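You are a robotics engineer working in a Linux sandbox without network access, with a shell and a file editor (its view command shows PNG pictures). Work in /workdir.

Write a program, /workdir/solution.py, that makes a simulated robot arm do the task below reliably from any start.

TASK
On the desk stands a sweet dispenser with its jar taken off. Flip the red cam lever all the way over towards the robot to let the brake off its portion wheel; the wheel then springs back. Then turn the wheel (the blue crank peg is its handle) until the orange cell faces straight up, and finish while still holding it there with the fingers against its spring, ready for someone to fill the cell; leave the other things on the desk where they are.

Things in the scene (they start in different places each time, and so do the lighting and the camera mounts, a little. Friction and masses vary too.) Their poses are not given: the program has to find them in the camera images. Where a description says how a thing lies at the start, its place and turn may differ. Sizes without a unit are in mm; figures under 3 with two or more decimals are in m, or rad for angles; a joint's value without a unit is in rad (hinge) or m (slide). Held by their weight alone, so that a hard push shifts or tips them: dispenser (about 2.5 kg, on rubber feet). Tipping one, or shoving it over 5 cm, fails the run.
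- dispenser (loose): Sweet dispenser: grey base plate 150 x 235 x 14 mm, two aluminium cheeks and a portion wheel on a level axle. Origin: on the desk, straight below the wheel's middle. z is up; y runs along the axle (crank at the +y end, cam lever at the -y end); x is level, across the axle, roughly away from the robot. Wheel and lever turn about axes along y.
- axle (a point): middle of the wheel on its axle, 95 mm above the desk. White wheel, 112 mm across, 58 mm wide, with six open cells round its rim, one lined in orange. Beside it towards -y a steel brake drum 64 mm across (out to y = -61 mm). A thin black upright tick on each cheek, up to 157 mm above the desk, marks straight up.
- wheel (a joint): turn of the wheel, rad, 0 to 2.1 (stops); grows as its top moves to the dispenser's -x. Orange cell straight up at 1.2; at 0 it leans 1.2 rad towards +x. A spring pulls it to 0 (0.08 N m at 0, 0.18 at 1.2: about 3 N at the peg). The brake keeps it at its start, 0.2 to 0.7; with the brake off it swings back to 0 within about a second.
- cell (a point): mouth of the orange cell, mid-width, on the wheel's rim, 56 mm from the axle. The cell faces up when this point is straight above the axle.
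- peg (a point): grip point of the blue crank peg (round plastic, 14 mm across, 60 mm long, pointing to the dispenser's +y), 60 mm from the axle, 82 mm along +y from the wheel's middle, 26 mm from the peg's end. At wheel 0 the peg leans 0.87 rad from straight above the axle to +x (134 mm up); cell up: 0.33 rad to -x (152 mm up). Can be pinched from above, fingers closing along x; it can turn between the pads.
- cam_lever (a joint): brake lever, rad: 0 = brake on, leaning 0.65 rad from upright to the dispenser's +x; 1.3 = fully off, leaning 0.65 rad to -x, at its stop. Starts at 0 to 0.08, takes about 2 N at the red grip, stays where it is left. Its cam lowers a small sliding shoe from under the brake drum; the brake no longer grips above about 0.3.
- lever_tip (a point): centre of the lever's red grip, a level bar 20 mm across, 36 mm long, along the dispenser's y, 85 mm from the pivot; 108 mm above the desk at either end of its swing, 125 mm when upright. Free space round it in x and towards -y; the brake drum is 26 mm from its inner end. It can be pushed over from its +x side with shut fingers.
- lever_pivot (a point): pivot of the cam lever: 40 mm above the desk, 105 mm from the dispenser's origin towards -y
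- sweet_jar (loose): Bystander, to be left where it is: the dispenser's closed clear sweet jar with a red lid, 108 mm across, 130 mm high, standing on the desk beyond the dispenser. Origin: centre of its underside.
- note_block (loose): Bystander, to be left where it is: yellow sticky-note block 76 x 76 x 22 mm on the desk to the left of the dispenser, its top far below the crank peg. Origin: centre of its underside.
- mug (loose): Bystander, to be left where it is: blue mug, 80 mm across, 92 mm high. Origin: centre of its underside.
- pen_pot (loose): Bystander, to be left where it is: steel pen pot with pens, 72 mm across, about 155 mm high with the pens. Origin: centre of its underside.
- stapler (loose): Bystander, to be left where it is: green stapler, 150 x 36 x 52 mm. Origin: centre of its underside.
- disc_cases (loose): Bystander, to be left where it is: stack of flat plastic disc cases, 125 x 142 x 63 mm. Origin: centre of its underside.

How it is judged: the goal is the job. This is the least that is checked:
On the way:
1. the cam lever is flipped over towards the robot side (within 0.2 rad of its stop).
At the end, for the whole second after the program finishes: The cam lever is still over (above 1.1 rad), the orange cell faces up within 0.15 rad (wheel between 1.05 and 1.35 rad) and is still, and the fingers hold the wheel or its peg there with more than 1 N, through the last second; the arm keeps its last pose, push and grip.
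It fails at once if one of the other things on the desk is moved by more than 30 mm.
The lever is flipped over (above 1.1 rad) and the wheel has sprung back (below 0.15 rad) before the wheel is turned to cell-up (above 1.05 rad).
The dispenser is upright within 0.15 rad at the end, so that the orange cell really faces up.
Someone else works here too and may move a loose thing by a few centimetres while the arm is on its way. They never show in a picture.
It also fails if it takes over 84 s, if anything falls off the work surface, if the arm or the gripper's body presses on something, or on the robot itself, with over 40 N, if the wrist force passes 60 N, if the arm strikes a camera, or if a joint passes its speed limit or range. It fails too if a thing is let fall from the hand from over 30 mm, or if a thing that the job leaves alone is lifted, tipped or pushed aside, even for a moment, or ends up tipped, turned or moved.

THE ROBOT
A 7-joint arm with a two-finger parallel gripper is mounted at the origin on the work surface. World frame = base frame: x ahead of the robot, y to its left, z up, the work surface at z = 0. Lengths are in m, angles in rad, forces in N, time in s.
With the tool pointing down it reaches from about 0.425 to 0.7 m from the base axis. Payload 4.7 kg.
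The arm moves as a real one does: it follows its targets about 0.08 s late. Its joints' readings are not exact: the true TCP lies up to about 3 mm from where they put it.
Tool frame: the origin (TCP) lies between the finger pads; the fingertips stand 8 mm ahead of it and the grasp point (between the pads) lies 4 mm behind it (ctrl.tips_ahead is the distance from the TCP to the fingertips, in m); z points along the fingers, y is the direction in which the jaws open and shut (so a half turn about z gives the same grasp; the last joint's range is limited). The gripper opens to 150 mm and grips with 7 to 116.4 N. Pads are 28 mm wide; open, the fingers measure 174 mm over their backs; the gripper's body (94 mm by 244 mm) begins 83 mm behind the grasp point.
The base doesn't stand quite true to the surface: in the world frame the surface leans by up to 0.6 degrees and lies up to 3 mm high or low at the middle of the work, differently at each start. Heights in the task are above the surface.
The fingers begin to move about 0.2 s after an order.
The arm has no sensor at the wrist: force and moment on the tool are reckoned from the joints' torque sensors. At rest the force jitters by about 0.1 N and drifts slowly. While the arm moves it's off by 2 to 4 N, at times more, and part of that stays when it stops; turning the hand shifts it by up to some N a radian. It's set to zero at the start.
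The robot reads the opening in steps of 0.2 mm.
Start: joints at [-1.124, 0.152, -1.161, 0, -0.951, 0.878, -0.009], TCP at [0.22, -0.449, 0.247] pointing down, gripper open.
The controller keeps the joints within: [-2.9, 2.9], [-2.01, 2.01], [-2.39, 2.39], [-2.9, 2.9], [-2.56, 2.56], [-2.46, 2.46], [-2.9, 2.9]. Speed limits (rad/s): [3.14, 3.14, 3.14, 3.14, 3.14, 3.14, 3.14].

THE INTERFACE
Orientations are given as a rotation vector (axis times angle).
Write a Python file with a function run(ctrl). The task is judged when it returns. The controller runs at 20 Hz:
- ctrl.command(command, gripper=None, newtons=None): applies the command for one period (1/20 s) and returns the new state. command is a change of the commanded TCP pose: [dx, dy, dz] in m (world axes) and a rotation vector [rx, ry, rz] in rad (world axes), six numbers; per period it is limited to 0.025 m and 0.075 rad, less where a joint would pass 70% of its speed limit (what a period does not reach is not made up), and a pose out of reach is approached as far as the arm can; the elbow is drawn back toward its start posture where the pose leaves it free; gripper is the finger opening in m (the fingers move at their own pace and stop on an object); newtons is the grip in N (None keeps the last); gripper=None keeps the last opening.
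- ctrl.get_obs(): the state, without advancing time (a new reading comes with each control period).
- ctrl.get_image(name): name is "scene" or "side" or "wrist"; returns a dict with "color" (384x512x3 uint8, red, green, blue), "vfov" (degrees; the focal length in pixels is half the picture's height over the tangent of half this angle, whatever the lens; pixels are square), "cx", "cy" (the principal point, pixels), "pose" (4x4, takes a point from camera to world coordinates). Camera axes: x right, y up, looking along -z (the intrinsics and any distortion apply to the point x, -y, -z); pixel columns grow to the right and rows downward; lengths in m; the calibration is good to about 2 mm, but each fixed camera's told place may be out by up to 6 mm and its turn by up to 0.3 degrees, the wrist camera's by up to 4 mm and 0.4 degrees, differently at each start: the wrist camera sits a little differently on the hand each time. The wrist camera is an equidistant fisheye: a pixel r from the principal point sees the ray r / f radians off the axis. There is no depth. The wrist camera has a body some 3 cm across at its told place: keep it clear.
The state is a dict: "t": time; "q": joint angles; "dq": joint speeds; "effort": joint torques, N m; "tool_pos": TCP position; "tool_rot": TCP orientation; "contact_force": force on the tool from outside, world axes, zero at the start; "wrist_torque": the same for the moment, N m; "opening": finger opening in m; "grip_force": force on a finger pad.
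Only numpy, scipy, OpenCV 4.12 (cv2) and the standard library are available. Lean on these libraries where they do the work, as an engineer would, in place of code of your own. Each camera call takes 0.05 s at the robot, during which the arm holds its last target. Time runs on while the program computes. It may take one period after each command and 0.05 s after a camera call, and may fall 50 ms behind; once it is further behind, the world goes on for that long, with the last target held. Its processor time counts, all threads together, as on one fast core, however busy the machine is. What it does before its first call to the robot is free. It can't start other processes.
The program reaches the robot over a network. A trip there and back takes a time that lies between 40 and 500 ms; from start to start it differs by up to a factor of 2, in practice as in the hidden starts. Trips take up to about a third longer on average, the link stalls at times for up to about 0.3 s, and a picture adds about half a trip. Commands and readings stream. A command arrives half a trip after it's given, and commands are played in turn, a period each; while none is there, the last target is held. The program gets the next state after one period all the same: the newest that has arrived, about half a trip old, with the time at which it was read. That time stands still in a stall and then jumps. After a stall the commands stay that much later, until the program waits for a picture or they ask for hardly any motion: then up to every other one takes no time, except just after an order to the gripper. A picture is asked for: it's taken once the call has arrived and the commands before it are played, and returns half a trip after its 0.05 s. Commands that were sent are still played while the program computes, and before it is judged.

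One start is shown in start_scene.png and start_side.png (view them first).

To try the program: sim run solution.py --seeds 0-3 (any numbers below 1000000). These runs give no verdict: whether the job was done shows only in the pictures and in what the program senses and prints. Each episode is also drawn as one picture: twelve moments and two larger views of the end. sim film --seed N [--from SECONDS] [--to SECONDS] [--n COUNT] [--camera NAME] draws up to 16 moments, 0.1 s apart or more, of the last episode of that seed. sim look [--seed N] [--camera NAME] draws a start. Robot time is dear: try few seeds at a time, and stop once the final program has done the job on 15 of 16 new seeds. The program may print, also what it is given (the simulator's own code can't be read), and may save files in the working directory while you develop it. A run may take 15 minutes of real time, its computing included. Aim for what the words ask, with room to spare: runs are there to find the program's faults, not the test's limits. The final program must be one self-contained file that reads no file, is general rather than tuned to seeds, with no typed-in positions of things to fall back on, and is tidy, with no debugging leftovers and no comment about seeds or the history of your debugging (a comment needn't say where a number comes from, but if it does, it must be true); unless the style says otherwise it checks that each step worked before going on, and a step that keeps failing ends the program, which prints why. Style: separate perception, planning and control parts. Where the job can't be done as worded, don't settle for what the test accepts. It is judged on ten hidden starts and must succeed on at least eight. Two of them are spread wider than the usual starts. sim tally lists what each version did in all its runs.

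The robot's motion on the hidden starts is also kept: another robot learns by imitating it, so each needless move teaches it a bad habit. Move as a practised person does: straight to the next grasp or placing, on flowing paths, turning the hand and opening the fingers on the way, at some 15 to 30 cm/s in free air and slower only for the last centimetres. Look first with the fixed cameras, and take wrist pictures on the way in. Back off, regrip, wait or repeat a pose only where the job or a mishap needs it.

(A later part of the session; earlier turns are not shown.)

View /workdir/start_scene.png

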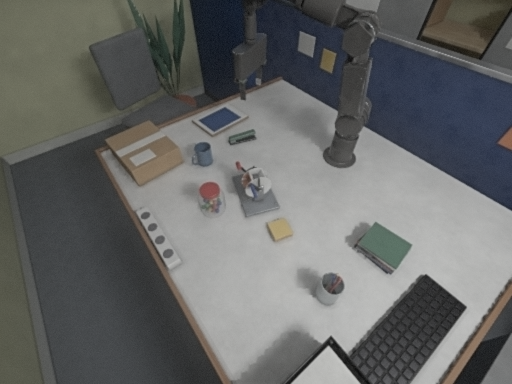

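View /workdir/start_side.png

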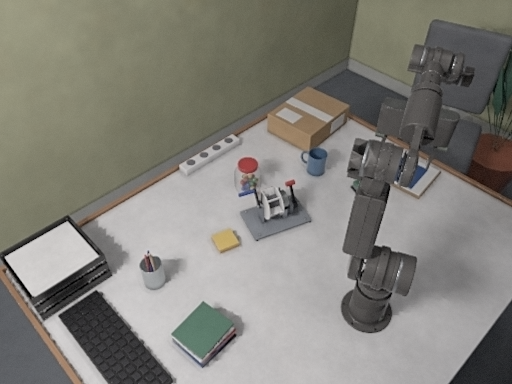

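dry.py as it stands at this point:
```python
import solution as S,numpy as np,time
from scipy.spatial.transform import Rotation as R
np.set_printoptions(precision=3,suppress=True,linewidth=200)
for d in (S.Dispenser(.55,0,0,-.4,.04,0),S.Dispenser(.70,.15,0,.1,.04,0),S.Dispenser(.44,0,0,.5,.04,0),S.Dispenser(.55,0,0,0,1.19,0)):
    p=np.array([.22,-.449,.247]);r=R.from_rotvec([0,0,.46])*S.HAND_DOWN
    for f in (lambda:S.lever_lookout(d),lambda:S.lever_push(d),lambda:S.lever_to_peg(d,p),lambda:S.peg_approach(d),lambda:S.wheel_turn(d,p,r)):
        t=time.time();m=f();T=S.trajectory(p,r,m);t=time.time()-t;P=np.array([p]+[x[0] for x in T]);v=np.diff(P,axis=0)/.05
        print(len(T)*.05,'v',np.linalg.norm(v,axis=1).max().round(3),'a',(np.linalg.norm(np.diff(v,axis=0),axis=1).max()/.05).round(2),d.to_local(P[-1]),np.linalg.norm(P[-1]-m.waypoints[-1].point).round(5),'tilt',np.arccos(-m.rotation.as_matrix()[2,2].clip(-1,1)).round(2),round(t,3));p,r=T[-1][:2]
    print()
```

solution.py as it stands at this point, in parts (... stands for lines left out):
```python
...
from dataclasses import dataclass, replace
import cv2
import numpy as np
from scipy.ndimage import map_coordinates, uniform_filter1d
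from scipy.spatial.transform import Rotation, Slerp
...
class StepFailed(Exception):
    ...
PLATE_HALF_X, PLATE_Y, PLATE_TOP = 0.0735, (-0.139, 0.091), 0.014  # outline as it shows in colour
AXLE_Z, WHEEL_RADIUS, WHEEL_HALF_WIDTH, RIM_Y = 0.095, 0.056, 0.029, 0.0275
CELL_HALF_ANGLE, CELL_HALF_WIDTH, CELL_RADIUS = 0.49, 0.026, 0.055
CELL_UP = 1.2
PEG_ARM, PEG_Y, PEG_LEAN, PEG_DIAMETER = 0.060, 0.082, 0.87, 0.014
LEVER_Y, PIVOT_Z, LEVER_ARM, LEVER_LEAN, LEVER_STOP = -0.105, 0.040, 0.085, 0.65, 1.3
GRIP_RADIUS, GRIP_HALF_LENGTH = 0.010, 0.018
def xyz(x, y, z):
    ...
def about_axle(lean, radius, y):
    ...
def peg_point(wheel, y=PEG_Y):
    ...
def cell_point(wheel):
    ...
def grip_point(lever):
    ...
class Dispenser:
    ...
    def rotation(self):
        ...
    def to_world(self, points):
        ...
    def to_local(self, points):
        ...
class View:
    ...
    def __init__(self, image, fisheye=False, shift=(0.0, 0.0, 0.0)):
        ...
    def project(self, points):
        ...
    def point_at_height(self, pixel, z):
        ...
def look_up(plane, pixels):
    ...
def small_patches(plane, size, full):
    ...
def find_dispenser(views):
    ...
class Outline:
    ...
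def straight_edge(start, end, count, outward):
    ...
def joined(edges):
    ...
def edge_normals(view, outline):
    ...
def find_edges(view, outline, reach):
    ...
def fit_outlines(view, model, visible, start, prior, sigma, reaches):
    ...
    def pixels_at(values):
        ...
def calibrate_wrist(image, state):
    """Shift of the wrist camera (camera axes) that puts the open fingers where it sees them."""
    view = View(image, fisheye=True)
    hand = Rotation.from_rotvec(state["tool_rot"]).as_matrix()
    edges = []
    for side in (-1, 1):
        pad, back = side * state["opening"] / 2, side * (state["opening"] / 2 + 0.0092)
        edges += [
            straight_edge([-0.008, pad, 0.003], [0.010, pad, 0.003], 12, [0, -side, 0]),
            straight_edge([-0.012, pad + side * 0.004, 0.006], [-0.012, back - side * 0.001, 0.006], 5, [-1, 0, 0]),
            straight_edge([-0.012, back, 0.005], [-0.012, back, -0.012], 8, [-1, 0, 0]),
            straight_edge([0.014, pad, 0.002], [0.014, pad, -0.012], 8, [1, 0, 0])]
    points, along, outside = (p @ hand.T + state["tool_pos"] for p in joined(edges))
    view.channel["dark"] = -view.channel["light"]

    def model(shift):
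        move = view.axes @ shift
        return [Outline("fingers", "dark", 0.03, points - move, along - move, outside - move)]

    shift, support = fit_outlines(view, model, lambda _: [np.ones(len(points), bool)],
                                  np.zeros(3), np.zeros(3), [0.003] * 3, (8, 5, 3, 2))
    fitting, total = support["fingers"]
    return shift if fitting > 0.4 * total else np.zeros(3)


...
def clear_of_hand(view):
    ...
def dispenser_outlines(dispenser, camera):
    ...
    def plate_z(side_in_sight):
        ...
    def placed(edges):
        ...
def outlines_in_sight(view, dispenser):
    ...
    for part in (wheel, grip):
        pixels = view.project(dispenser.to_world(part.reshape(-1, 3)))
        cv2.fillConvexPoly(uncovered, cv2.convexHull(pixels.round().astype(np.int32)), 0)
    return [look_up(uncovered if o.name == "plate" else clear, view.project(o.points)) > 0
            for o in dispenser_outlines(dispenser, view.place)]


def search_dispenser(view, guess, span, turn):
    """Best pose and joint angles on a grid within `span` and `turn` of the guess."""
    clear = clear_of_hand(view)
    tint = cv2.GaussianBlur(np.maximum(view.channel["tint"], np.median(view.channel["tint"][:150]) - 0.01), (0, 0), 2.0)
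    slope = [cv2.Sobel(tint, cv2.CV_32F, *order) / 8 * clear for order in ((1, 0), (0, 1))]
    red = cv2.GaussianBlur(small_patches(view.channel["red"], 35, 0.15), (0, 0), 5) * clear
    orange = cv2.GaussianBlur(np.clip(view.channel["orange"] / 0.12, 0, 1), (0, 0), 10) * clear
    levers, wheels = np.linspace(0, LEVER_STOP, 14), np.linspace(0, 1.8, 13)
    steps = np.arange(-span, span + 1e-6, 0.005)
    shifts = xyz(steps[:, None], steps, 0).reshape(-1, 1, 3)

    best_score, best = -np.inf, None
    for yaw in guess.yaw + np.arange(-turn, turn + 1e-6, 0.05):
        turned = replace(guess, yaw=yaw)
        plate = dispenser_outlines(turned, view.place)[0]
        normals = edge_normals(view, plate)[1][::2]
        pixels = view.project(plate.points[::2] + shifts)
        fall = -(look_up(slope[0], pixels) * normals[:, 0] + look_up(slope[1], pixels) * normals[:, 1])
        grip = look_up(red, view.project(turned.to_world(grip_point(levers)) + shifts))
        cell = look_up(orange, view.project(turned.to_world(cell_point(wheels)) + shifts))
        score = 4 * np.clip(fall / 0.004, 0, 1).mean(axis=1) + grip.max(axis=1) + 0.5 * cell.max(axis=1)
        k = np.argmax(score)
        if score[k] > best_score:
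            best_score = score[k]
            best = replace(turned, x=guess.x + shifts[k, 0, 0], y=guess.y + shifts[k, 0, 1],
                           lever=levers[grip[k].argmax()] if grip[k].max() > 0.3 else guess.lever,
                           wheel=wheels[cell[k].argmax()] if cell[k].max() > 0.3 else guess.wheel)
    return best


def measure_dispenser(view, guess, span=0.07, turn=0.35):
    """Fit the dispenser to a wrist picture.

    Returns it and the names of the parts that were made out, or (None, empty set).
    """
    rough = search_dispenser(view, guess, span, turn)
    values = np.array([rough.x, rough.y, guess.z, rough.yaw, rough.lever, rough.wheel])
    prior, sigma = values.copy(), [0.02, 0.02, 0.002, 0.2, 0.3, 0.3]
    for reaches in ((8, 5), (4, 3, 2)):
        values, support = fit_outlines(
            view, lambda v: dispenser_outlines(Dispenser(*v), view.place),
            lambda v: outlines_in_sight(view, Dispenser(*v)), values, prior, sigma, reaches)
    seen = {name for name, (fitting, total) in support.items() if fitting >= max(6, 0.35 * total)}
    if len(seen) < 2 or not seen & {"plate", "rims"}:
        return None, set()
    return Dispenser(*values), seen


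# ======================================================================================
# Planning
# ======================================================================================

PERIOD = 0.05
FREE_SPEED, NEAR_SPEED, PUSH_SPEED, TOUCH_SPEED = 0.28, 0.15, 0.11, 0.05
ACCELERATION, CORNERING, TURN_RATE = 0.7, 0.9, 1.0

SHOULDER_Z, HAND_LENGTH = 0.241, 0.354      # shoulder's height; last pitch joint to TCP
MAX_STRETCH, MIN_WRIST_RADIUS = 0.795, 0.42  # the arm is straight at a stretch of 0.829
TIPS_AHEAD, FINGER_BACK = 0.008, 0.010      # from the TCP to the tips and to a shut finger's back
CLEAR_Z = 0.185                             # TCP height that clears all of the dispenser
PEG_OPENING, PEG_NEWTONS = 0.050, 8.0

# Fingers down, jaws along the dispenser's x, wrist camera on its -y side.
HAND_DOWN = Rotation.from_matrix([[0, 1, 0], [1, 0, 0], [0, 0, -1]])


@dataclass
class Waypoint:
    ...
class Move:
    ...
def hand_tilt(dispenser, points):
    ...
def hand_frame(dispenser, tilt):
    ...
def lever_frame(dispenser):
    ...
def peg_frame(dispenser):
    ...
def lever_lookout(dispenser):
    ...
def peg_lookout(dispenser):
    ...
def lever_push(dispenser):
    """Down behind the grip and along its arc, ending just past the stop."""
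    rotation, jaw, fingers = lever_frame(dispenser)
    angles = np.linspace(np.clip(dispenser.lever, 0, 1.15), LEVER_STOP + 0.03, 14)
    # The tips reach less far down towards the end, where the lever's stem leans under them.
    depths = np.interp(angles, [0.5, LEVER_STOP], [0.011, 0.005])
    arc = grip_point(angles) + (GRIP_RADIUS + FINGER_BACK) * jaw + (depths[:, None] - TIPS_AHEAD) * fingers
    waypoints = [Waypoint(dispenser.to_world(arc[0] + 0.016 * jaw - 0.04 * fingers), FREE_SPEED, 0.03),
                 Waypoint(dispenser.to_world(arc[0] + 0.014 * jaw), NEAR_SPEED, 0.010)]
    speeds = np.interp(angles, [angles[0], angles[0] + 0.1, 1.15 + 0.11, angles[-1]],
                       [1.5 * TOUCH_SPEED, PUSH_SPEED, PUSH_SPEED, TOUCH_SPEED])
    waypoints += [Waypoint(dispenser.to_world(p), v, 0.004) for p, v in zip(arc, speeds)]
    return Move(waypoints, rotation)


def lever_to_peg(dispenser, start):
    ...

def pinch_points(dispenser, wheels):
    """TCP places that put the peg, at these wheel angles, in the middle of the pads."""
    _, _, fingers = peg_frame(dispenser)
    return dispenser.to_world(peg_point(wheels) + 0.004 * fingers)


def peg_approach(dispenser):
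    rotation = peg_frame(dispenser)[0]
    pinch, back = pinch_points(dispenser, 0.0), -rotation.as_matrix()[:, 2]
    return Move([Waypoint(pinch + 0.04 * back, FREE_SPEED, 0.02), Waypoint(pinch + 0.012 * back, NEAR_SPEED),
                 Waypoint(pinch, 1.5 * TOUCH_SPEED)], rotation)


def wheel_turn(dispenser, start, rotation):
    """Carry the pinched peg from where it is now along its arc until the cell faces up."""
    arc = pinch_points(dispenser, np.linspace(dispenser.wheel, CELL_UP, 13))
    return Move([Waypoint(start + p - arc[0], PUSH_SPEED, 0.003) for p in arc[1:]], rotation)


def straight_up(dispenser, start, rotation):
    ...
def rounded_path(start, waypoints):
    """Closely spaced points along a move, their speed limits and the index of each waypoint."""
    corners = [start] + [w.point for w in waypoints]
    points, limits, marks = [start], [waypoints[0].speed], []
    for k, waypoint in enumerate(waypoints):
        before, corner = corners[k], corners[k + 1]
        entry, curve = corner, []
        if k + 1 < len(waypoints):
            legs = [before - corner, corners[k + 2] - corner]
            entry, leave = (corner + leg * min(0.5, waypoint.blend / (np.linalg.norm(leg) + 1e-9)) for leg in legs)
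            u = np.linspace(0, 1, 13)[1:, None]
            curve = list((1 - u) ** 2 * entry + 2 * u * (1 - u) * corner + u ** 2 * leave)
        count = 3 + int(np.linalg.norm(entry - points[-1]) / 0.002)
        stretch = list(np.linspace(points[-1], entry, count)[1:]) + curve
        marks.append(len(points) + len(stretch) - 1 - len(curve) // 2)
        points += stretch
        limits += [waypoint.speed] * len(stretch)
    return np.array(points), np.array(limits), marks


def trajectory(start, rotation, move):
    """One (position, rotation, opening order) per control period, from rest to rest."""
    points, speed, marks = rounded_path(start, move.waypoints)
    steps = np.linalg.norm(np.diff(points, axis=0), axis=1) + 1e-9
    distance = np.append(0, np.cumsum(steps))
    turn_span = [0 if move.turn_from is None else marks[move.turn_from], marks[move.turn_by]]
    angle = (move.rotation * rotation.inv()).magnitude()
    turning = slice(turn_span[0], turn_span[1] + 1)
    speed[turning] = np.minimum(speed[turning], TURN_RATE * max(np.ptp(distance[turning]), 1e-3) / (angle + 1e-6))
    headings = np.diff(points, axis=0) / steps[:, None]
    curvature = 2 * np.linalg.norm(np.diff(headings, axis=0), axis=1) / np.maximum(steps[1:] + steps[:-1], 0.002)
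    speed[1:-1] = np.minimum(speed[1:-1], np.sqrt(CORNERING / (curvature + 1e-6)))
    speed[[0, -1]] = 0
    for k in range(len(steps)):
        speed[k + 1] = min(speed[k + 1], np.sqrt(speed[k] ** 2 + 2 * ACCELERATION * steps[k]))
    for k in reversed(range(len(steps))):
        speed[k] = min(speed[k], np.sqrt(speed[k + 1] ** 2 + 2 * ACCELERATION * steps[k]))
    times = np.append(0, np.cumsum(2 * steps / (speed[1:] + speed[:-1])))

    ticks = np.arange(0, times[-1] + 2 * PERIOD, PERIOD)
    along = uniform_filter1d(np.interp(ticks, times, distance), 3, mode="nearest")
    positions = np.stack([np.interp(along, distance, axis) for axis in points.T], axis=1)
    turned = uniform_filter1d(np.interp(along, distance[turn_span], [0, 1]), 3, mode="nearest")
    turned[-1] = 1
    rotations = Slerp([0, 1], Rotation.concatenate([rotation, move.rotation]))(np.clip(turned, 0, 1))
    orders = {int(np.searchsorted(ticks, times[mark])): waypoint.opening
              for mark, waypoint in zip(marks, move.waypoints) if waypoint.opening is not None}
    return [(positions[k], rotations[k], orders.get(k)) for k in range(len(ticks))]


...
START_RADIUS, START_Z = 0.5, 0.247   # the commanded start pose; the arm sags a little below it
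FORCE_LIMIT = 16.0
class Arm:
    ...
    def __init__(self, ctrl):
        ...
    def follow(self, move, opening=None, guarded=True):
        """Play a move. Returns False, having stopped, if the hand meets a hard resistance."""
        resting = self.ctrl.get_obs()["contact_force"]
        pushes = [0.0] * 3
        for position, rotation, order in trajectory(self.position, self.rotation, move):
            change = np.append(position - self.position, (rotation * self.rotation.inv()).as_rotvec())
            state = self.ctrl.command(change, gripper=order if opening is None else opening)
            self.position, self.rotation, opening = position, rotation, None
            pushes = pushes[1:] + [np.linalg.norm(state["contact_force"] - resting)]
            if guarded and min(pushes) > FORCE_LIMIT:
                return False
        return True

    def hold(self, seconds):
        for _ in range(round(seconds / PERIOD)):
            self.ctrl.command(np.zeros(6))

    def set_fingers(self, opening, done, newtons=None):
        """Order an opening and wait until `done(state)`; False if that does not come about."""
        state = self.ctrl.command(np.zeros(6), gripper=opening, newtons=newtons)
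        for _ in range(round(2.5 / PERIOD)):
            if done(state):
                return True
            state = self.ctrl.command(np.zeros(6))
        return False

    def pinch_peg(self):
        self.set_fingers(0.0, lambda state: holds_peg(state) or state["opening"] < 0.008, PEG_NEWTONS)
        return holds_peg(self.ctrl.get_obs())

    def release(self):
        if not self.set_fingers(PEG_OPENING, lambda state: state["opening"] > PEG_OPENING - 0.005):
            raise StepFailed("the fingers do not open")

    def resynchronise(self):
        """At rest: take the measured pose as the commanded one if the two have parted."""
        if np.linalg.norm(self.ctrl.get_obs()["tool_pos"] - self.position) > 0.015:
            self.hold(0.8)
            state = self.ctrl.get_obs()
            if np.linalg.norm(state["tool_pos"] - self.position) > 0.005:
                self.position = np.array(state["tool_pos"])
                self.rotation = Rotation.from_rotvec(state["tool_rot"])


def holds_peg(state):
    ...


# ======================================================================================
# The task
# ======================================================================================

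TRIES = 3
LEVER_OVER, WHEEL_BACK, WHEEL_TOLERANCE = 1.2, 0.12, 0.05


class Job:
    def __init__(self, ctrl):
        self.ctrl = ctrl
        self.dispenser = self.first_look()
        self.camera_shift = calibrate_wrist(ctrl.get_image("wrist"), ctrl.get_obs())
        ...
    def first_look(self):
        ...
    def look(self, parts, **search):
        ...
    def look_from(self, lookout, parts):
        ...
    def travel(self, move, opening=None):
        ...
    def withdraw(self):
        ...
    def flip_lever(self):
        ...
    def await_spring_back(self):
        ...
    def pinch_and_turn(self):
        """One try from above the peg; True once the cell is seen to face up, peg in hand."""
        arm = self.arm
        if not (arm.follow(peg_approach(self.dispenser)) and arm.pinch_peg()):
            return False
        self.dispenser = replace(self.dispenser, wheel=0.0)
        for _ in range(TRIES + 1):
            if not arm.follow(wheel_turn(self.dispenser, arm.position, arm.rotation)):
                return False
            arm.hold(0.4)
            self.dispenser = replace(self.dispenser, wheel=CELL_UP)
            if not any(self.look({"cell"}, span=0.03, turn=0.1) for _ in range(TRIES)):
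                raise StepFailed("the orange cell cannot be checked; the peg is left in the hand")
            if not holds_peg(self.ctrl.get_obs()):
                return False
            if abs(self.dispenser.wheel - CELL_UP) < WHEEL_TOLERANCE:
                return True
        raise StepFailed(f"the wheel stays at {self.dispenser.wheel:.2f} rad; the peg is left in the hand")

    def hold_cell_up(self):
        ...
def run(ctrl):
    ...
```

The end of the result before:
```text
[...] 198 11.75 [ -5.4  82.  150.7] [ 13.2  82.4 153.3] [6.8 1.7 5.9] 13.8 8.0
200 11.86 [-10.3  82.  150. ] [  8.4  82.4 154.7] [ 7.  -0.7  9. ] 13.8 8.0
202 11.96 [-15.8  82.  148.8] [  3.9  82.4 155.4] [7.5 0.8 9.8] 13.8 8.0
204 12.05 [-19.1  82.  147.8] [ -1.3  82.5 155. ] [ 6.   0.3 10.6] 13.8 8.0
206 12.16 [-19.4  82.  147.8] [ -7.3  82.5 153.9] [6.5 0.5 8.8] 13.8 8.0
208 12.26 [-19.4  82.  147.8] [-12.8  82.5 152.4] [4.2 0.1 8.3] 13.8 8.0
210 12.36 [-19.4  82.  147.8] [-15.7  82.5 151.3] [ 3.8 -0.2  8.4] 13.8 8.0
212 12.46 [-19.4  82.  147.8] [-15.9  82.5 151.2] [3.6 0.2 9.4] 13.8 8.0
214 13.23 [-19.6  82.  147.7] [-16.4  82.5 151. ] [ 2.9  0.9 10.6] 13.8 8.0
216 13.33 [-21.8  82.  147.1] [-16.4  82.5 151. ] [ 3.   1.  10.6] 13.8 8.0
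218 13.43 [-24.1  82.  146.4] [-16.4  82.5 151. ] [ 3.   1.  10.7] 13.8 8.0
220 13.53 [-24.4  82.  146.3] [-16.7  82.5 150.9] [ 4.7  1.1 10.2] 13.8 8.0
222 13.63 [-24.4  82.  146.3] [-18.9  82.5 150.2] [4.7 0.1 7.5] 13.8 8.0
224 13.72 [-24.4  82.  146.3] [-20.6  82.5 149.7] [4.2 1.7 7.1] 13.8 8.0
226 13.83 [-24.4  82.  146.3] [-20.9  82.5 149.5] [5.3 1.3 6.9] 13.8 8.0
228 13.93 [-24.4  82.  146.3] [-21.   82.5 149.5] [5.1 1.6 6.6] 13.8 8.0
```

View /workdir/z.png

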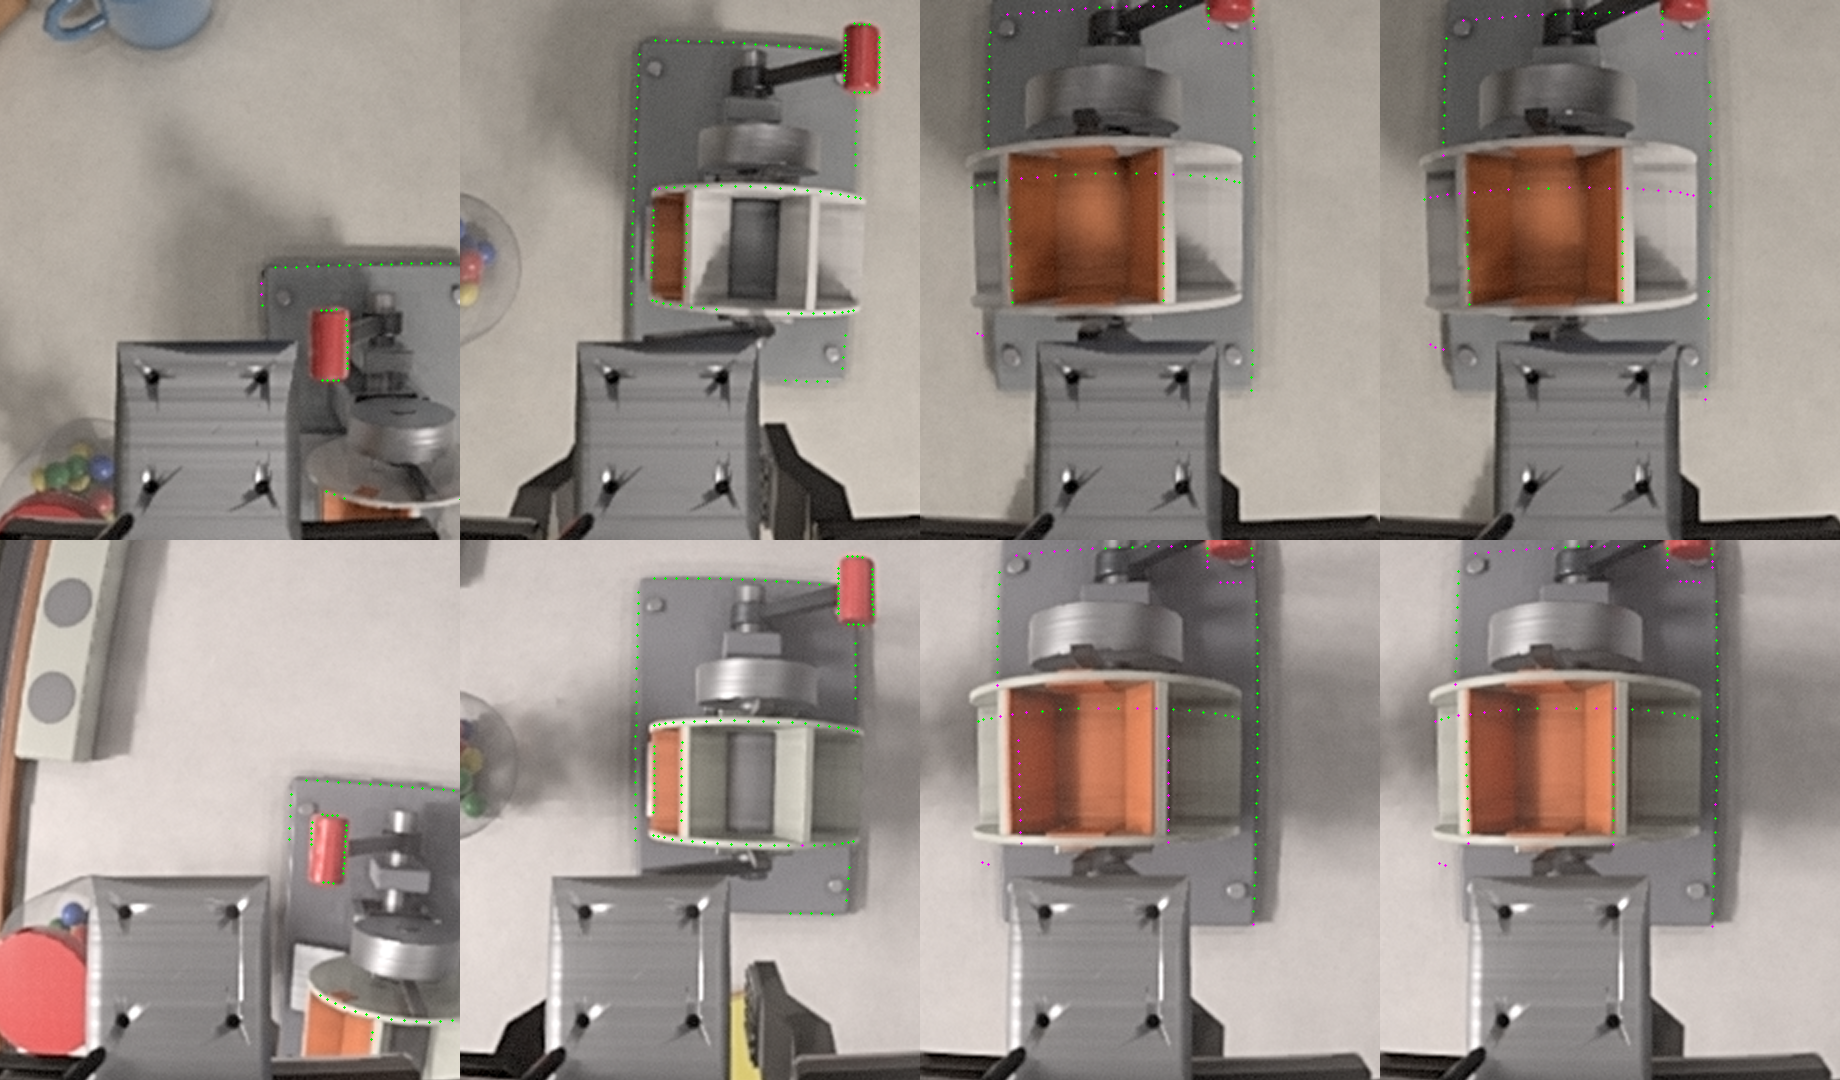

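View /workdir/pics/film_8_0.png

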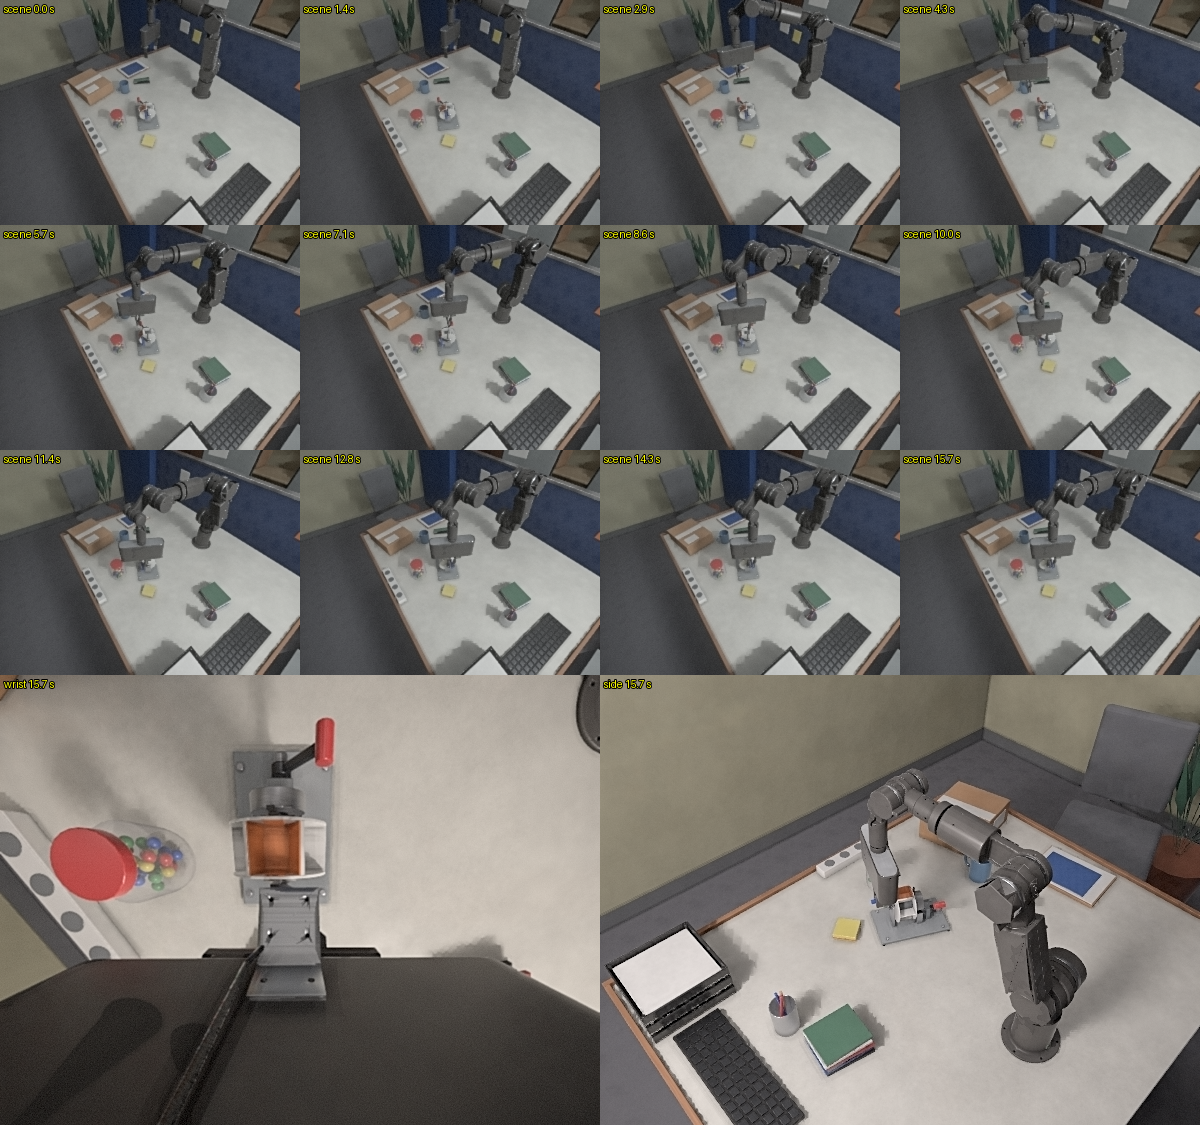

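```bash
cd /workdir; python3 - <<'E'
s=open('solution.py').read()
a=s.index("def search_dispenser");b=s.index("def measure_dispenser")
s=s[:a]+'''def search_dispenser(view, guess, span, turn):
    """Best pose and lever angle on a grid within `span` and `turn` of the guess."""
    clear = clear_of_hand(view)
    tint, light = view.channel["tint"], view.channel["light"]
    tint = cv2.GaussianBlur(np.maximum(tint, np.median(tint[clear > 0]) - 0.01), (0, 0), 2.0)
    slope = [cv2.Sobel(tint, cv2.CV_32F, *order) / 8 * clear for order in ((1, 0), (0, 1))]
    level_lines = np.clip(cv2.morphologyEx(light, cv2.MORPH_TOPHAT, np.ones((9, 1), np.uint8)) / 0.2, 0, 1)
    level_lines = cv2.blur(cv2.dilate(level_lines, np.ones((3, 1), np.uint8)), (5, 3)) * clear
    red = cv2.GaussianBlur(small_patches(view.channel["red"], 35, 0.15), (0, 0), 5) * clear
    orange = cv2.GaussianBlur(np.clip(view.channel["orange"] / 0.12, 0, 1), (0, 0), 10) * clear
    levers, wheels = np.linspace(0, LEVER_STOP, 14), np.linspace(0, 1.8, 7)
    steps = np.arange(-span, span + 1e-6, 0.005)
    shifts = xyz(steps[:, None], steps, 0).reshape(-1, 1, 3)

    best_score, best = -np.inf, None
    for yaw in guess.yaw + np.arange(-turn, turn + 1e-6, 0.05):
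        turned = replace(guess, yaw=yaw)
        plate, rims = dispenser_outlines(turned, view.place)[:2]
        normals = edge_normals(view, plate)[1][::2]
        pixels = view.project(plate.points[::2] + shifts)
        fall = -(look_up(slope[0], pixels) * normals[:, 0] + look_up(slope[1], pixels) * normals[:, 1])
        rim = look_up(level_lines, view.project(rims.points[1::3] + shifts))
        grip = look_up(red, view.project(turned.to_world(grip_point(levers)) + shifts))
        cell = look_up(orange, view.project(turned.to_world(cell_point(wheels)) + shifts))
        score = (4 * np.clip(fall / 0.004, 0, 1).mean(axis=1) + 1.2 * rim.mean(axis=1)
                 + grip.max(axis=1) + 0.5 * cell.max(axis=1))
        k = np.argmax(score)
        if score[k] > best_score:
            best_score = score[k]
            best = replace(turned, x=guess.x + shifts[k, 0, 0], y=guess.y + shifts[k, 0, 1],
                           lever=levers[grip[k].argmax()] if grip[k].max() > 0.3 else guess.lever)
    return best


def search_wheel(view, dispenser):
    """The wheel angle that lays the cell's mouth over the orange stretch of the wheel's rim."""
    eye = dispenser.to_local(view.place)
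    leans = np.arctan2(eye[0], eye[2] - AXLE_Z) + np.arange(-1.3, 1.3, 0.01)
    pixels = view.project(dispenser.to_world(about_axle(leans[:, None], CELL_RADIUS, [-0.012, 0, 0.012])))
    orange = (np.clip(view.channel["orange"] / 0.12, 0, 1) - 0.5) * clear_of_hand(view)
    wheels = np.arange(-0.1, 2.1, 0.01)
    in_mouth = np.abs(leans - (CELL_UP - wheels[:, None])) < CELL_HALF_ANGLE
    score = in_mouth @ look_up(orange, pixels).mean(axis=1)
    return wheels[np.argmax(score)] if score.max() > 5 else dispenser.wheel


'''+s[b:]
s=s.replace("rough.lever, rough.wheel])","rough.lever, search_wheel(view, rough)])")
# lever path
a=s.index("    # The tips reach less");b=s.index("    waypoints += [Waypoint(dispenser.to_world(p), v")
s=s[:a]+'''    # The grip rolls down the finger, and at the end the lever's stem leans in under the tips.
    depths = np.interp(angles, [0, LEVER_STOP], [0.014, 0.005])
    arc = grip_point(angles) + (GRIP_RADIUS + FINGER_BACK) * jaw + (depths[:, None] - TIPS_AHEAD) * fingers
    behind = arc[0] + 0.015 * jaw
    waypoints = [Waypoint(dispenser.to_world(behind + 0.007 * jaw - 0.04 * fingers + [0, 0.005, 0]), FREE_SPEED, 0.03),
                 Waypoint(dispenser.to_world(behind), NEAR_SPEED, 0.010)]
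    speeds = np.where((angles < angles[0] + 0.05) | (angles > LEVER_STOP - 0.05), TOUCH_SPEED, PUSH_SPEED)
'''+s[b:]
s=s.replace("= 0.28, 0.15, 0.11, 0.05","= 0.28, 0.15, 0.11, 0.07").replace("Waypoint(pinch, 1.5 * TOUCH_SPEED)","Waypoint(pinch, TOUCH_SPEED)")
s=s.replace('''    """TCP places that put the peg, at these wheel angles, in the middle of the pads."""
    _, _, fingers = peg_frame(dispenser)
    return dispenser.to_world(peg_point(wheels) + 0.004 * fingers)
''','''    """TCP places for these wheel angles. The peg starts deep in the pads and rolls towards the tips."""
    _, _, fingers = peg_frame(dispenser)
    depth = 0.008 - 0.005 * np.asarray(wheels)
    return dispenser.to_world(peg_point(wheels) + depth[..., None] * fingers)
''')
s=s.replace('''def peg_approach(dispenser):
''','''def peg_approach(dispenser):
    """Down round the peg. The fingers start late, so they are ordered shut just before the end."""
''').replace("Waypoint(pinch + 0.012 * back, NEAR_SPEED),","Waypoint(pinch + 0.010 * back, NEAR_SPEED, opening=0.0),")
s=s.replace("np.linspace(dispenser.wheel, CELL_UP, 13))","np.linspace(dispenser.wheel, goal, 13))").replace("def wheel_turn(dispenser, start, rotation):","def wheel_turn(dispenser, start, rotation, goal):").replace("along its arc until the cell faces up.","along its arc to the wheel angle `goal`.")
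s=s.replace('''        for _ in range(TRIES + 1):
            if not arm.follow(wheel_turn(self.dispenser, arm.position, arm.rotation)):
                return False
            arm.hold(0.4)''','''        for goal in [CELL_UP + SPRING_LAG] + [CELL_UP] * TRIES:
            if not arm.follow(wheel_turn(self.dispenser, arm.position, arm.rotation, goal)):
                return False
            arm.hold(0.3)''')
s=s.replace("= 1.2, 0.12, 0.05\n","= 1.2, 0.12, 0.06\nSPRING_LAG = 0.05   # the arm gives way to the wheel's spring by about this much\n")
# resample
s=s.replace('''    return np.array(points), np.array(limits), marks
''','''    points = np.array(points)
    distance = np.append(0, np.cumsum(np.linalg.norm(np.diff(points, axis=0), axis=1) + 1e-9))
    even = np.linspace(0, distance[-1], 4 + int(distance[-1] / 0.002))
    return (np.stack([np.interp(even, distance, axis) for axis in points.T], axis=1),
            np.interp(even, distance, limits), np.searchsorted(even, distance[marks]).clip(1, len(even) - 1))
''').replace("Closely spaced points","Evenly spaced points")
s=s.replace("/ np.maximum(steps[1:] + steps[:-1], 0.002)","/ (steps[1:] + steps[:-1])")
a=s.index("    def set_fingers");b=s.index("    def resynchronise")
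s=s[:a]+'''    def wait_for(self, condition, opening=None):
        """Hold still until `condition(state)`; False if that does not come about."""
        return any(condition(self.ctrl.command(np.zeros(6), gripper=opening if k == 0 else None))
                   for k in range(round(2.5 / PERIOD)))

    def has_pinched_peg(self):
        self.wait_for(lambda state: holds_peg(state) or state["opening"] < 0.008)
        return holds_peg(self.ctrl.get_obs())

    def release(self):
        if not self.wait_for(lambda state: state["opening"] > PEG_OPENING - 0.005, PEG_OPENING):
            raise StepFailed("the fingers do not open")

'''+s[b:]
s=s.replace("arm.pinch_peg()","arm.has_pinched_peg()").replace("gripper=order if opening is None else opening)","gripper=order if opening is None else opening, newtons=GRIP_NEWTONS)").replace("PEG_NEWTONS","GRIP_NEWTONS")
open('solution.py','w').write(s)
E
sed -i 's/S.wheel_turn(d,p,r)/S.wheel_turn(d,p,r,1.25)/' dry.py; python3 dry.py
cat > re.py_ <<'E'
E
rm re.py_
cat > replay.py <<'E'
import solution as S,pickle,glob,sys,numpy as np,os,time
np.set_printoptions(precision=1,suppress=True,linewidth=200)
fo=S.fit_outlines
def spy(*a):
    r=fo(*a);spy.last=r;spy.a=a;return r
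S.fit_outlines=spy
for f in sorted(glob.glob('data/r_*'),key=os.path.getmtime):
    D=pickle.load(open(f,'rb'));w=[p for p in D['pics'] if p[0]=='wrist'][0];sh=S.calibrate_wrist(w[1],w[2])
    o=spy.a[1](sh)[0];e,n,ok=S.find_edges(spy.a[0],o,3);gp=np.sum((e-spy.a[0].project(o.points))*n,1)
    print(f,sh*1e3,spy.last[1],np.array([np.median(x) for x in np.split(gp,np.cumsum([12,5,8,8,12,5,8]))]))
    m=None
    for k,g,_,kw in D['meas']:
        g=S.Dispenser(**g)
        if m: g=S.replace(m,lever=g.lever,wheel=g.wheel)
        t=time.time();m,seen=S.measure_dispenser(S.View(D['pics'][k][1],True,sh),g,**kw);print('   ',spy.last[0]*1e3,list(spy.last[1].values()),round(time.time()-t,2))
E
OMP_NUM_THREADS=1 python3 replay.py
```

```text
2.4000000000000004 v 0.28 a 0.76 [ 0.111 -0.075  0.228] 0.0 tilt 0.0 0.002
2.2 v 0.271 a 1.03 [-0.033 -0.105  0.109] 0.0 tilt 0.0 0.002
1.75 v 0.28 a 0.76 [0.041 0.072 0.219] 0.0 tilt 0.0 0.001
0.9 v 0.219 a 0.75 [0.046 0.082 0.126] 0.0 tilt 0.0 0.001
1.0 v 0.11 a 0.59 [-0.022  0.082  0.149] 0.0 tilt 0.0 0.001

3.3000000000000003 v 0.28 a 0.76 [ 0.08  -0.075  0.239] 0.0 tilt 0.25 0.002
2.2 v 0.27 a 1.02 [-0.035 -0.105  0.114] 0.0 tilt 0.25 0.002
1.7000000000000002 v 0.28 a 0.75 [0.028 0.072 0.218] 0.0 tilt 0.15 0.001
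0.9 v 0.22 a 0.75 [0.047 0.082 0.126] 0.0 tilt 0.15 0.001
1.0 v 0.11 a 0.59 [-0.022  0.082  0.149] 0.0 tilt 0.15 0.001

2.5500000000000003 v 0.28 a 0.75 [ 0.111 -0.075  0.228] 0.0 tilt 0.0 0.001
2.2 v 0.271 a 1.03 [-0.033 -0.105  0.109] 0.0 tilt 0.0 0.002
1.75 v 0.28 a 0.75 [0.049 0.072 0.218] 0.0 tilt 0.1 0.001
0.9 v 0.217 a 0.75 [0.045 0.082 0.126] 0.0 tilt 0.1 0.001
0.9500000000000001 v 0.11 a 0.58 [-0.022  0.082  0.149] 0.0 tilt 0.1 0.001

2.6 v 0.28 a 0.75 [ 0.111 -0.075  0.228] 0.0 tilt 0.0 0.001
1.55 v 0.274 a 1.05 [-0.033 -0.105  0.109] 0.0 tilt 0.0 0.002
1.75 v 0.28 a 0.76 [0.041 0.072 0.219] 0.0 tilt 0.0 0.001
0.9 v 0.219 a 0.75 [0.046 0.082 0.126] 0.0 tilt 0.0 0.001
1.0 v 0.11 a 0.59 [-0.022  0.082  0.149] 0.0 tilt 0.0 0.001

data/r_17611_539_-30.pkl [-1.6 -1.1  3. ] {'fingers': (48, 66)} [ 0.2 -0.2 -1.4 -0.3  0.1 -1.1  0.1 -0.5]
    [ 548.3  -26.6    1.8 -426.7  110.6  600. ] [(28, 36), (8, 8), (18, 18), (0, 0)] 0.1
    [ 549.3  -26.4    0.7 -456.3 1300.5    3.2] [(53, 54), (31, 35), (28, 28), (20, 20)] 0.09
    [ 552.7  -16.1    0.7 -452.9 1286.5 1148.4] [(21, 35), (11, 22), (4, 12), (18, 18)] 0.03
    [ 555.3  -12.3    0.5 -459.1 1286.4 1199.9] [(25, 38), (4, 23), (4, 15), (16, 16)] 0.03
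data/r_17611_649_149.pkl [ 3.  -0.6 -0.4] {'fingers': (60, 66)} [ 0.8 -0.7  0.2 -0.7  0.  -1.2  0.  -0. ]
    [652.7 150.9  -0.1 137.1  21.7 309.1] [(38, 38), (14, 18), (21, 22), (2, 2)] 0.1
    [ 653.7  151.5   -1.7  130.3 1282.6  -34.4] [(52, 54), (39, 40), (24, 28), (14, 20)] 0.1
    [ 653.3  151.1   -1.5  129.2 1319.6 1110.8] [(30, 34), (31, 40), (4, 4), (20, 20)] 0.04
    [ 653.2  151.    -1.3  128.6 1321.3 1112.3] [(27, 34), (29, 40), (4, 4), (20, 20)] 0.04
    [ 653.2  151.2   -1.2  128.3 1312.9 1197.3] [(29, 34), (30, 40), (4, 4), (20, 20)] 0.04
    [ 652.8  151.1   -1.1  129.7 1317.5 1191.3] [(26, 34), (28, 40), (4, 4), (20, 20)] 0.04
    [ 653.1  151.2   -1.2  127.6 1311.4 1198.1] [(29, 34), (30, 40), (4, 4), (20, 20)] 0.04
```

```bash
cd /workdir; python3 - <<'E'
s=open('solution.py').read()
s=s.replace('''np.clip(view.channel["orange"] / 0.12, 0, 1), (0, 0), 10) * clear
    levers, wheels = np.linspace(0, LEVER_STOP, 14), np.linspace(0, 1.8, 7)
''','''np.clip(view.channel["orange"] / 0.12, 0, 1), (0, 0), 2) * clear
    levers = np.linspace(0, LEVER_STOP, 14)
    # For a few wheel angles: two points just inside the cell's side walls and two just outside.
    cells = about_axle(CELL_UP - np.linspace(0.2, 1.7, 4)[:, None], CELL_RADIUS, [-0.021, 0.021, -0.033, 0.033])
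''').replace('''        cell = look_up(orange, view.project(turned.to_world(cell_point(wheels)) + shifts))
''','''        cell = look_up(orange, view.project(turned.to_world(cells) + shifts[:, None])) @ [0.5, 0.5, -0.5, -0.5]
''').replace("grip.max(axis=1) + 0.5 * cell.max(axis=1))","grip.max(axis=1) + cell.max(axis=1))").replace("1.2 * rim.mean","0.8 * rim.mean")
a=s.index("def measure_dispenser");b=s.index("\n\n# ======",a)
s=s[:a]+'''def refine_dispenser(view, rough):
    """Outline fit from a pose that is right to within a few pixels; also returns its support."""
    values = np.array([rough.x, rough.y, rough.z, rough.yaw, rough.lever, search_wheel(view, rough)])
    prior, sigma = values.copy(), [0.02, 0.02, 0.002, 0.2, 0.3, 0.3]
    for reaches in ((8, 5), (4, 3, 2)):
        values, support = fit_outlines(
            view, lambda v: dispenser_outlines(Dispenser(*v), view.place),
            lambda v: outlines_in_sight(view, Dispenser(*v)), values, prior, sigma, reaches)
    return Dispenser(*values), support


def measure_dispenser(view, guess, span=0.07, turn=0.35):
    """Fit the dispenser to a wrist picture, both where it was and wherever it may have gone.

    Returns it and the names of the parts that were made out, or (None, empty set).
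    """
    fits = [refine_dispenser(view, rough) for rough in (guess, search_dispenser(view, guess, span, turn))]
    dispenser, support = max(fits, key=lambda fit: sum(1.5 * good - 0.5 * total for good, total in fit[1].values()))
    seen = {name for name, (good, total) in support.items() if good >= max(6, 0.35 * total)}
    if len(seen) < 2 or not seen & {"plate", "rims"}:
        return None, set()
    return dispenser, seen
'''+s[b:]
s=s.replace("state[\"opening\"] / 2 + 0.0092","state[\"opening\"] / 2 + 0.0092").replace("[-0.012, pad + side * 0.004, 0.006], [-0.012, back - side * 0.001, 0.006]","[-0.0114, pad + side * 0.004, 0.006], [-0.0114, back - side * 0.001, 0.006]")
open('solution.py','w').write(s)
r=open('replay.py').read()
r=r.replace("print('   ',spy.last[0]*1e3,list(spy.last[1].values()),round(time.time()-t,2))","print('   ',m and np.array(list(vars(m).values()))*1e3,seen,'search:',spy.last[0]*1e3,list(spy.last[1].values()),round(time.time()-t,2))")
open('replay.py','w').write(r)
E
OMP_NUM_THREADS=1 python3 replay.py; cat solution.py rec.py > dev.py; sim run dev.py --seeds 2-5
```

```text
data/r_17611_539_-30.pkl [-1.5 -0.9  2.5] {'fingers': (49, 66)} [ 0.2  0.3 -1.4 -0.3 -0.  -0.6 -0.1 -0.3]
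    [ 548.   -26.3    1.9 -426.7  108.1  600. ] {'grip', 'rims', 'plate'} search: [ 548.1  -26.3    2.1 -426.1  109.7  600. ] [(28, 36), (8, 8), (18, 18), (0, 0)] 0.14
    [ 549.3  -26.3    1.1 -456.4 1300.8    3.2] {'grip', 'rims', 'plate', 'cell'} search: [ 549.3  -26.3    1.1 -456.4 1300.8    3.2] [(54, 54), (31, 35), (28, 28), (20, 20)] 0.13
    [ 548.2  -25.8    1.1 -455.3 1286.  1152.9] {'rims', 'plate', 'cell'} search: [ 548.2  -25.8    1.1 -455.3 1286.  1152.9] [(20, 20), (26, 33), (2, 6), (20, 20)] 0.05
    [ 548.4  -25.8    1.1 -455.4 1331.9 1195.4] {'rims', 'plate', 'cell'} search: [ 548.4  -25.8    1.1 -455.4 1331.9 1195.4] [(22, 22), (24, 32), (4, 4), (20, 20)] 0.05
data/r_17611_649_149.pkl [ 3.  -0.4 -0.6] {'fingers': (65, 66)} [ 0.8  0.1  0.1 -0.7 -0.1 -0.7 -0.1  0. ]
    [652.6 150.9   0.1 137.   21.6 309.2] {'grip', 'rims', 'plate'} search: [652.6 150.9   0.1 137.   21.6 309.2] [(38, 38), (14, 18), (21, 22), (2, 2)] 0.14
    [ 653.6  151.5   -1.5  130.3 1282.7  -34.3] {'grip', 'rims', 'plate', 'cell'} search: [ 653.6  151.5   -1.5  130.3 1282.7  -34.3] [(52, 54), (39, 40), (24, 28), (14, 20)] 0.14
    [ 653.2  151.1   -1.3  129.2 1319.6 1110.8] {'rims', 'plate', 'cell'} search: [ 653.2  151.1   -1.3  129.2 1319.6 1110.8] [(30, 34), (31, 40), (4, 4), (20, 20)] 0.05
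    [ 653.2  151.1   -1.1  128.6 1321.3 1112.3] {'rims', 'plate', 'cell'} search: [ 653.2  151.1   -1.1  128.6 1321.3 1112.3] [(27, 34), (29, 40), (4, 4), (20, 20)] 0.05
    [ 653.2  151.3   -1.   128.3 1312.9 1197.3] {'rims', 'plate', 'cell'} search: [ 653.2  151.3   -1.   128.3 1312.9 1197.3] [(29, 34), (30, 40), (4, 4), (20, 20)] 0.05
    [ 652.8  151.2   -0.8  129.7 1317.5 1191.3] {'rims', 'plate', 'cell'} search: [ 652.8  151.2   -0.8  129.7 1317.5 1191.3] [(26, 34), (28, 40), (4, 4), (20, 20)] 0.05
    [ 653.1  151.2   -1.   127.6 1311.4 1198.1] {'rims', 'plate', 'cell'} search: [ 653.1  151.2   -1.   127.6 1311.4 1198.1] [(29, 34), (30, 40), (4, 4), (20, 20)] 0.05
seed 2: ran (15.42 s, 0.45 s of it while the program computed)
  peaks (forces smoothed over 0.04 s; joint_speed as a share of its limit): {'wrist_N': 13.83, 'joint_speed': 0.27}
  printed:
    coarse [559.2, 41.0, 0.0, -80.0, 40.0, 600.0]
    shift [-0.2 -1.1 -2.6] {'fingers': (66, 66)}
    meas 3.77 [550.5, 33.3, 0.7, -39.1, 75.1, 496.0] [(23, 37), (20, 20), (28, 28), (7, 7)]
    meas 8.2 [547.6, 33.3, -0.4, -46.6, 1274.9, -50.8] [(49, 55), (31, 40), (28, 28), (10, 20)]
    meas 11.18 [549.2, 32.7, 1.1, -43.4, 1296.3, 1298.8] [(22, 32), (22, 31), (4, 6), (20, 20)]
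    meas 12.13 [549.4, 32.7, 1.6, -43.9, 1299.3, 1288.8] [(20, 32), (22, 31), (4, 6), (20, 20)]
    meas 13.07 [549.3, 33.0, 1.0, -47.0, 1296.2, 1262.8] [(20, 31), (14, 31), (6, 6), (20, 20)]
    meas 13.98 [549.1, 32.7, 1.8, -40.4, 1299.8, 1166.1] [(11, 20), (25, 32), (2, 6), (20, 20)]
    Done: lever at 1.27 rad, wheel held at 1.17 rad.
    end err [-8.3 -1.8 -4.8] F [ 1.6 -1.8  5.4] 0.013838 8.0
seed 3: ran (13.67 s, 0.31 s of it while the program computed)
  peaks (forces smoothed over 0.04 s; joint_speed as a share of its limit): {'wrist_N': 11.16, 'joint_speed': 0.21}
  printed:
    coarse [495.2, -5.2, 0.0, 300.0, 40.0, 300.0]
    shift [0.7 0.9 0.1] {'fingers': (57, 66)}
    meas 4.28 [494.9, -4.2, -0.2, 319.1, 84.3, 60.0] [(27, 37), (13, 19), (21, 21), (0, 2)]
    meas 8.93 [490.8, -4.9, -1.0, 304.7, 1293.2, 23.9] [(45, 56), (32, 40), (28, 28), (20, 20)]
    meas 12.18 [489.9, -5.6, -0.9, 312.3, 1353.0, 1206.9] [(28, 35), (29, 40), (4, 4), (20, 20)]
    Done: lever at 1.29 rad, wheel held at 1.21 rad.
    end err [ 0.4 -0.8 -1. ] F [ 3.8 -1.6  5.7] 0.013838 8.0
seed 4: ran (12.83 s, 0.32 s of it while the program computed)
  peaks (forces smoothed over 0.04 s; joint_speed as a share of its limit): {'wrist_N': 12.41, 'joint_speed': 0.26}
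  printed:
    coarse [551.5, 35.7, 0.0, -40.0, 40.0, 600.0]
    shift [ 0.3  2.8 -3.5] {'fingers': (55, 66)}
    meas 3.9 [548.9, 34.6, 3.0, 21.2, 48.0, 479.9] [(22, 37), (19, 20), (28, 28), (7, 7)]
    meas 8.42 [547.9, 34.6, 3.0, 8.7, 1271.2, -49.3] [(49, 56), (36, 40), (28, 28), (10, 20)]
    meas 11.39 [549.3, 34.8, 4.5, 13.2, 1345.7, 1149.1] [(16, 25), (29, 40), (4, 4), (20, 20)]
    Done: lever at 1.27 rad, wheel held at 1.15 rad.
    end err [ 6.5 -0.1  0.3] F [5.5 0.9 9.7] 0.013838 8.0
seed 5: ran (14.28 s, 0.37 s of it while the program computed)
  peaks (forces smoothed over 0.04 s; joint_speed as a share of its limit): {'wrist_N': 10.67, 'joint_speed': 0.26}
  printed:
    coarse [546.0, 16.4, 0.0, 20.0, 40.0, 300.0]
    shift [-0.3  4.5 -2.4] {'fingers': (55, 66)}
    meas 4.11 [541.3, 19.5, -1.5, 36.7, 37.6, 218.8] [(33, 37), (17, 20), (28, 28), (8, 9)]
    meas 8.69 [539.2, 18.5, -0.5, 34.9, 1289.7, -32.4] [(48, 56), (36, 40), (28, 28), (10, 20)]
    meas 11.78 [539.1, 18.2, 0.4, 40.5, 1364.5, 1276.1] [(23, 33), (30, 40), (3, 4), (20, 20)]
    meas 12.82 [539.5, 18.3, 1.1, 38.1, 1367.9, 1260.0] [(19, 33), (33, 40), (4, 4), (20, 20)]
    Done: lever at 1.29 rad, wheel held at 1.26 rad.
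    end err [-3.3 -1.5 -1. ] F [ 4.5 -0.6 -5.9] 0.013838 8.0
seed 2 drawn, picture: /workdir/pics/film_12_2.png
seed 3 drawn, picture: /workdir/pics/film_12_3.png
seed 4 drawn, picture: /workdir/pics/film_12_4.png
seed 5 drawn, picture: /workdir/pics/film_12_5.png
4 run
```

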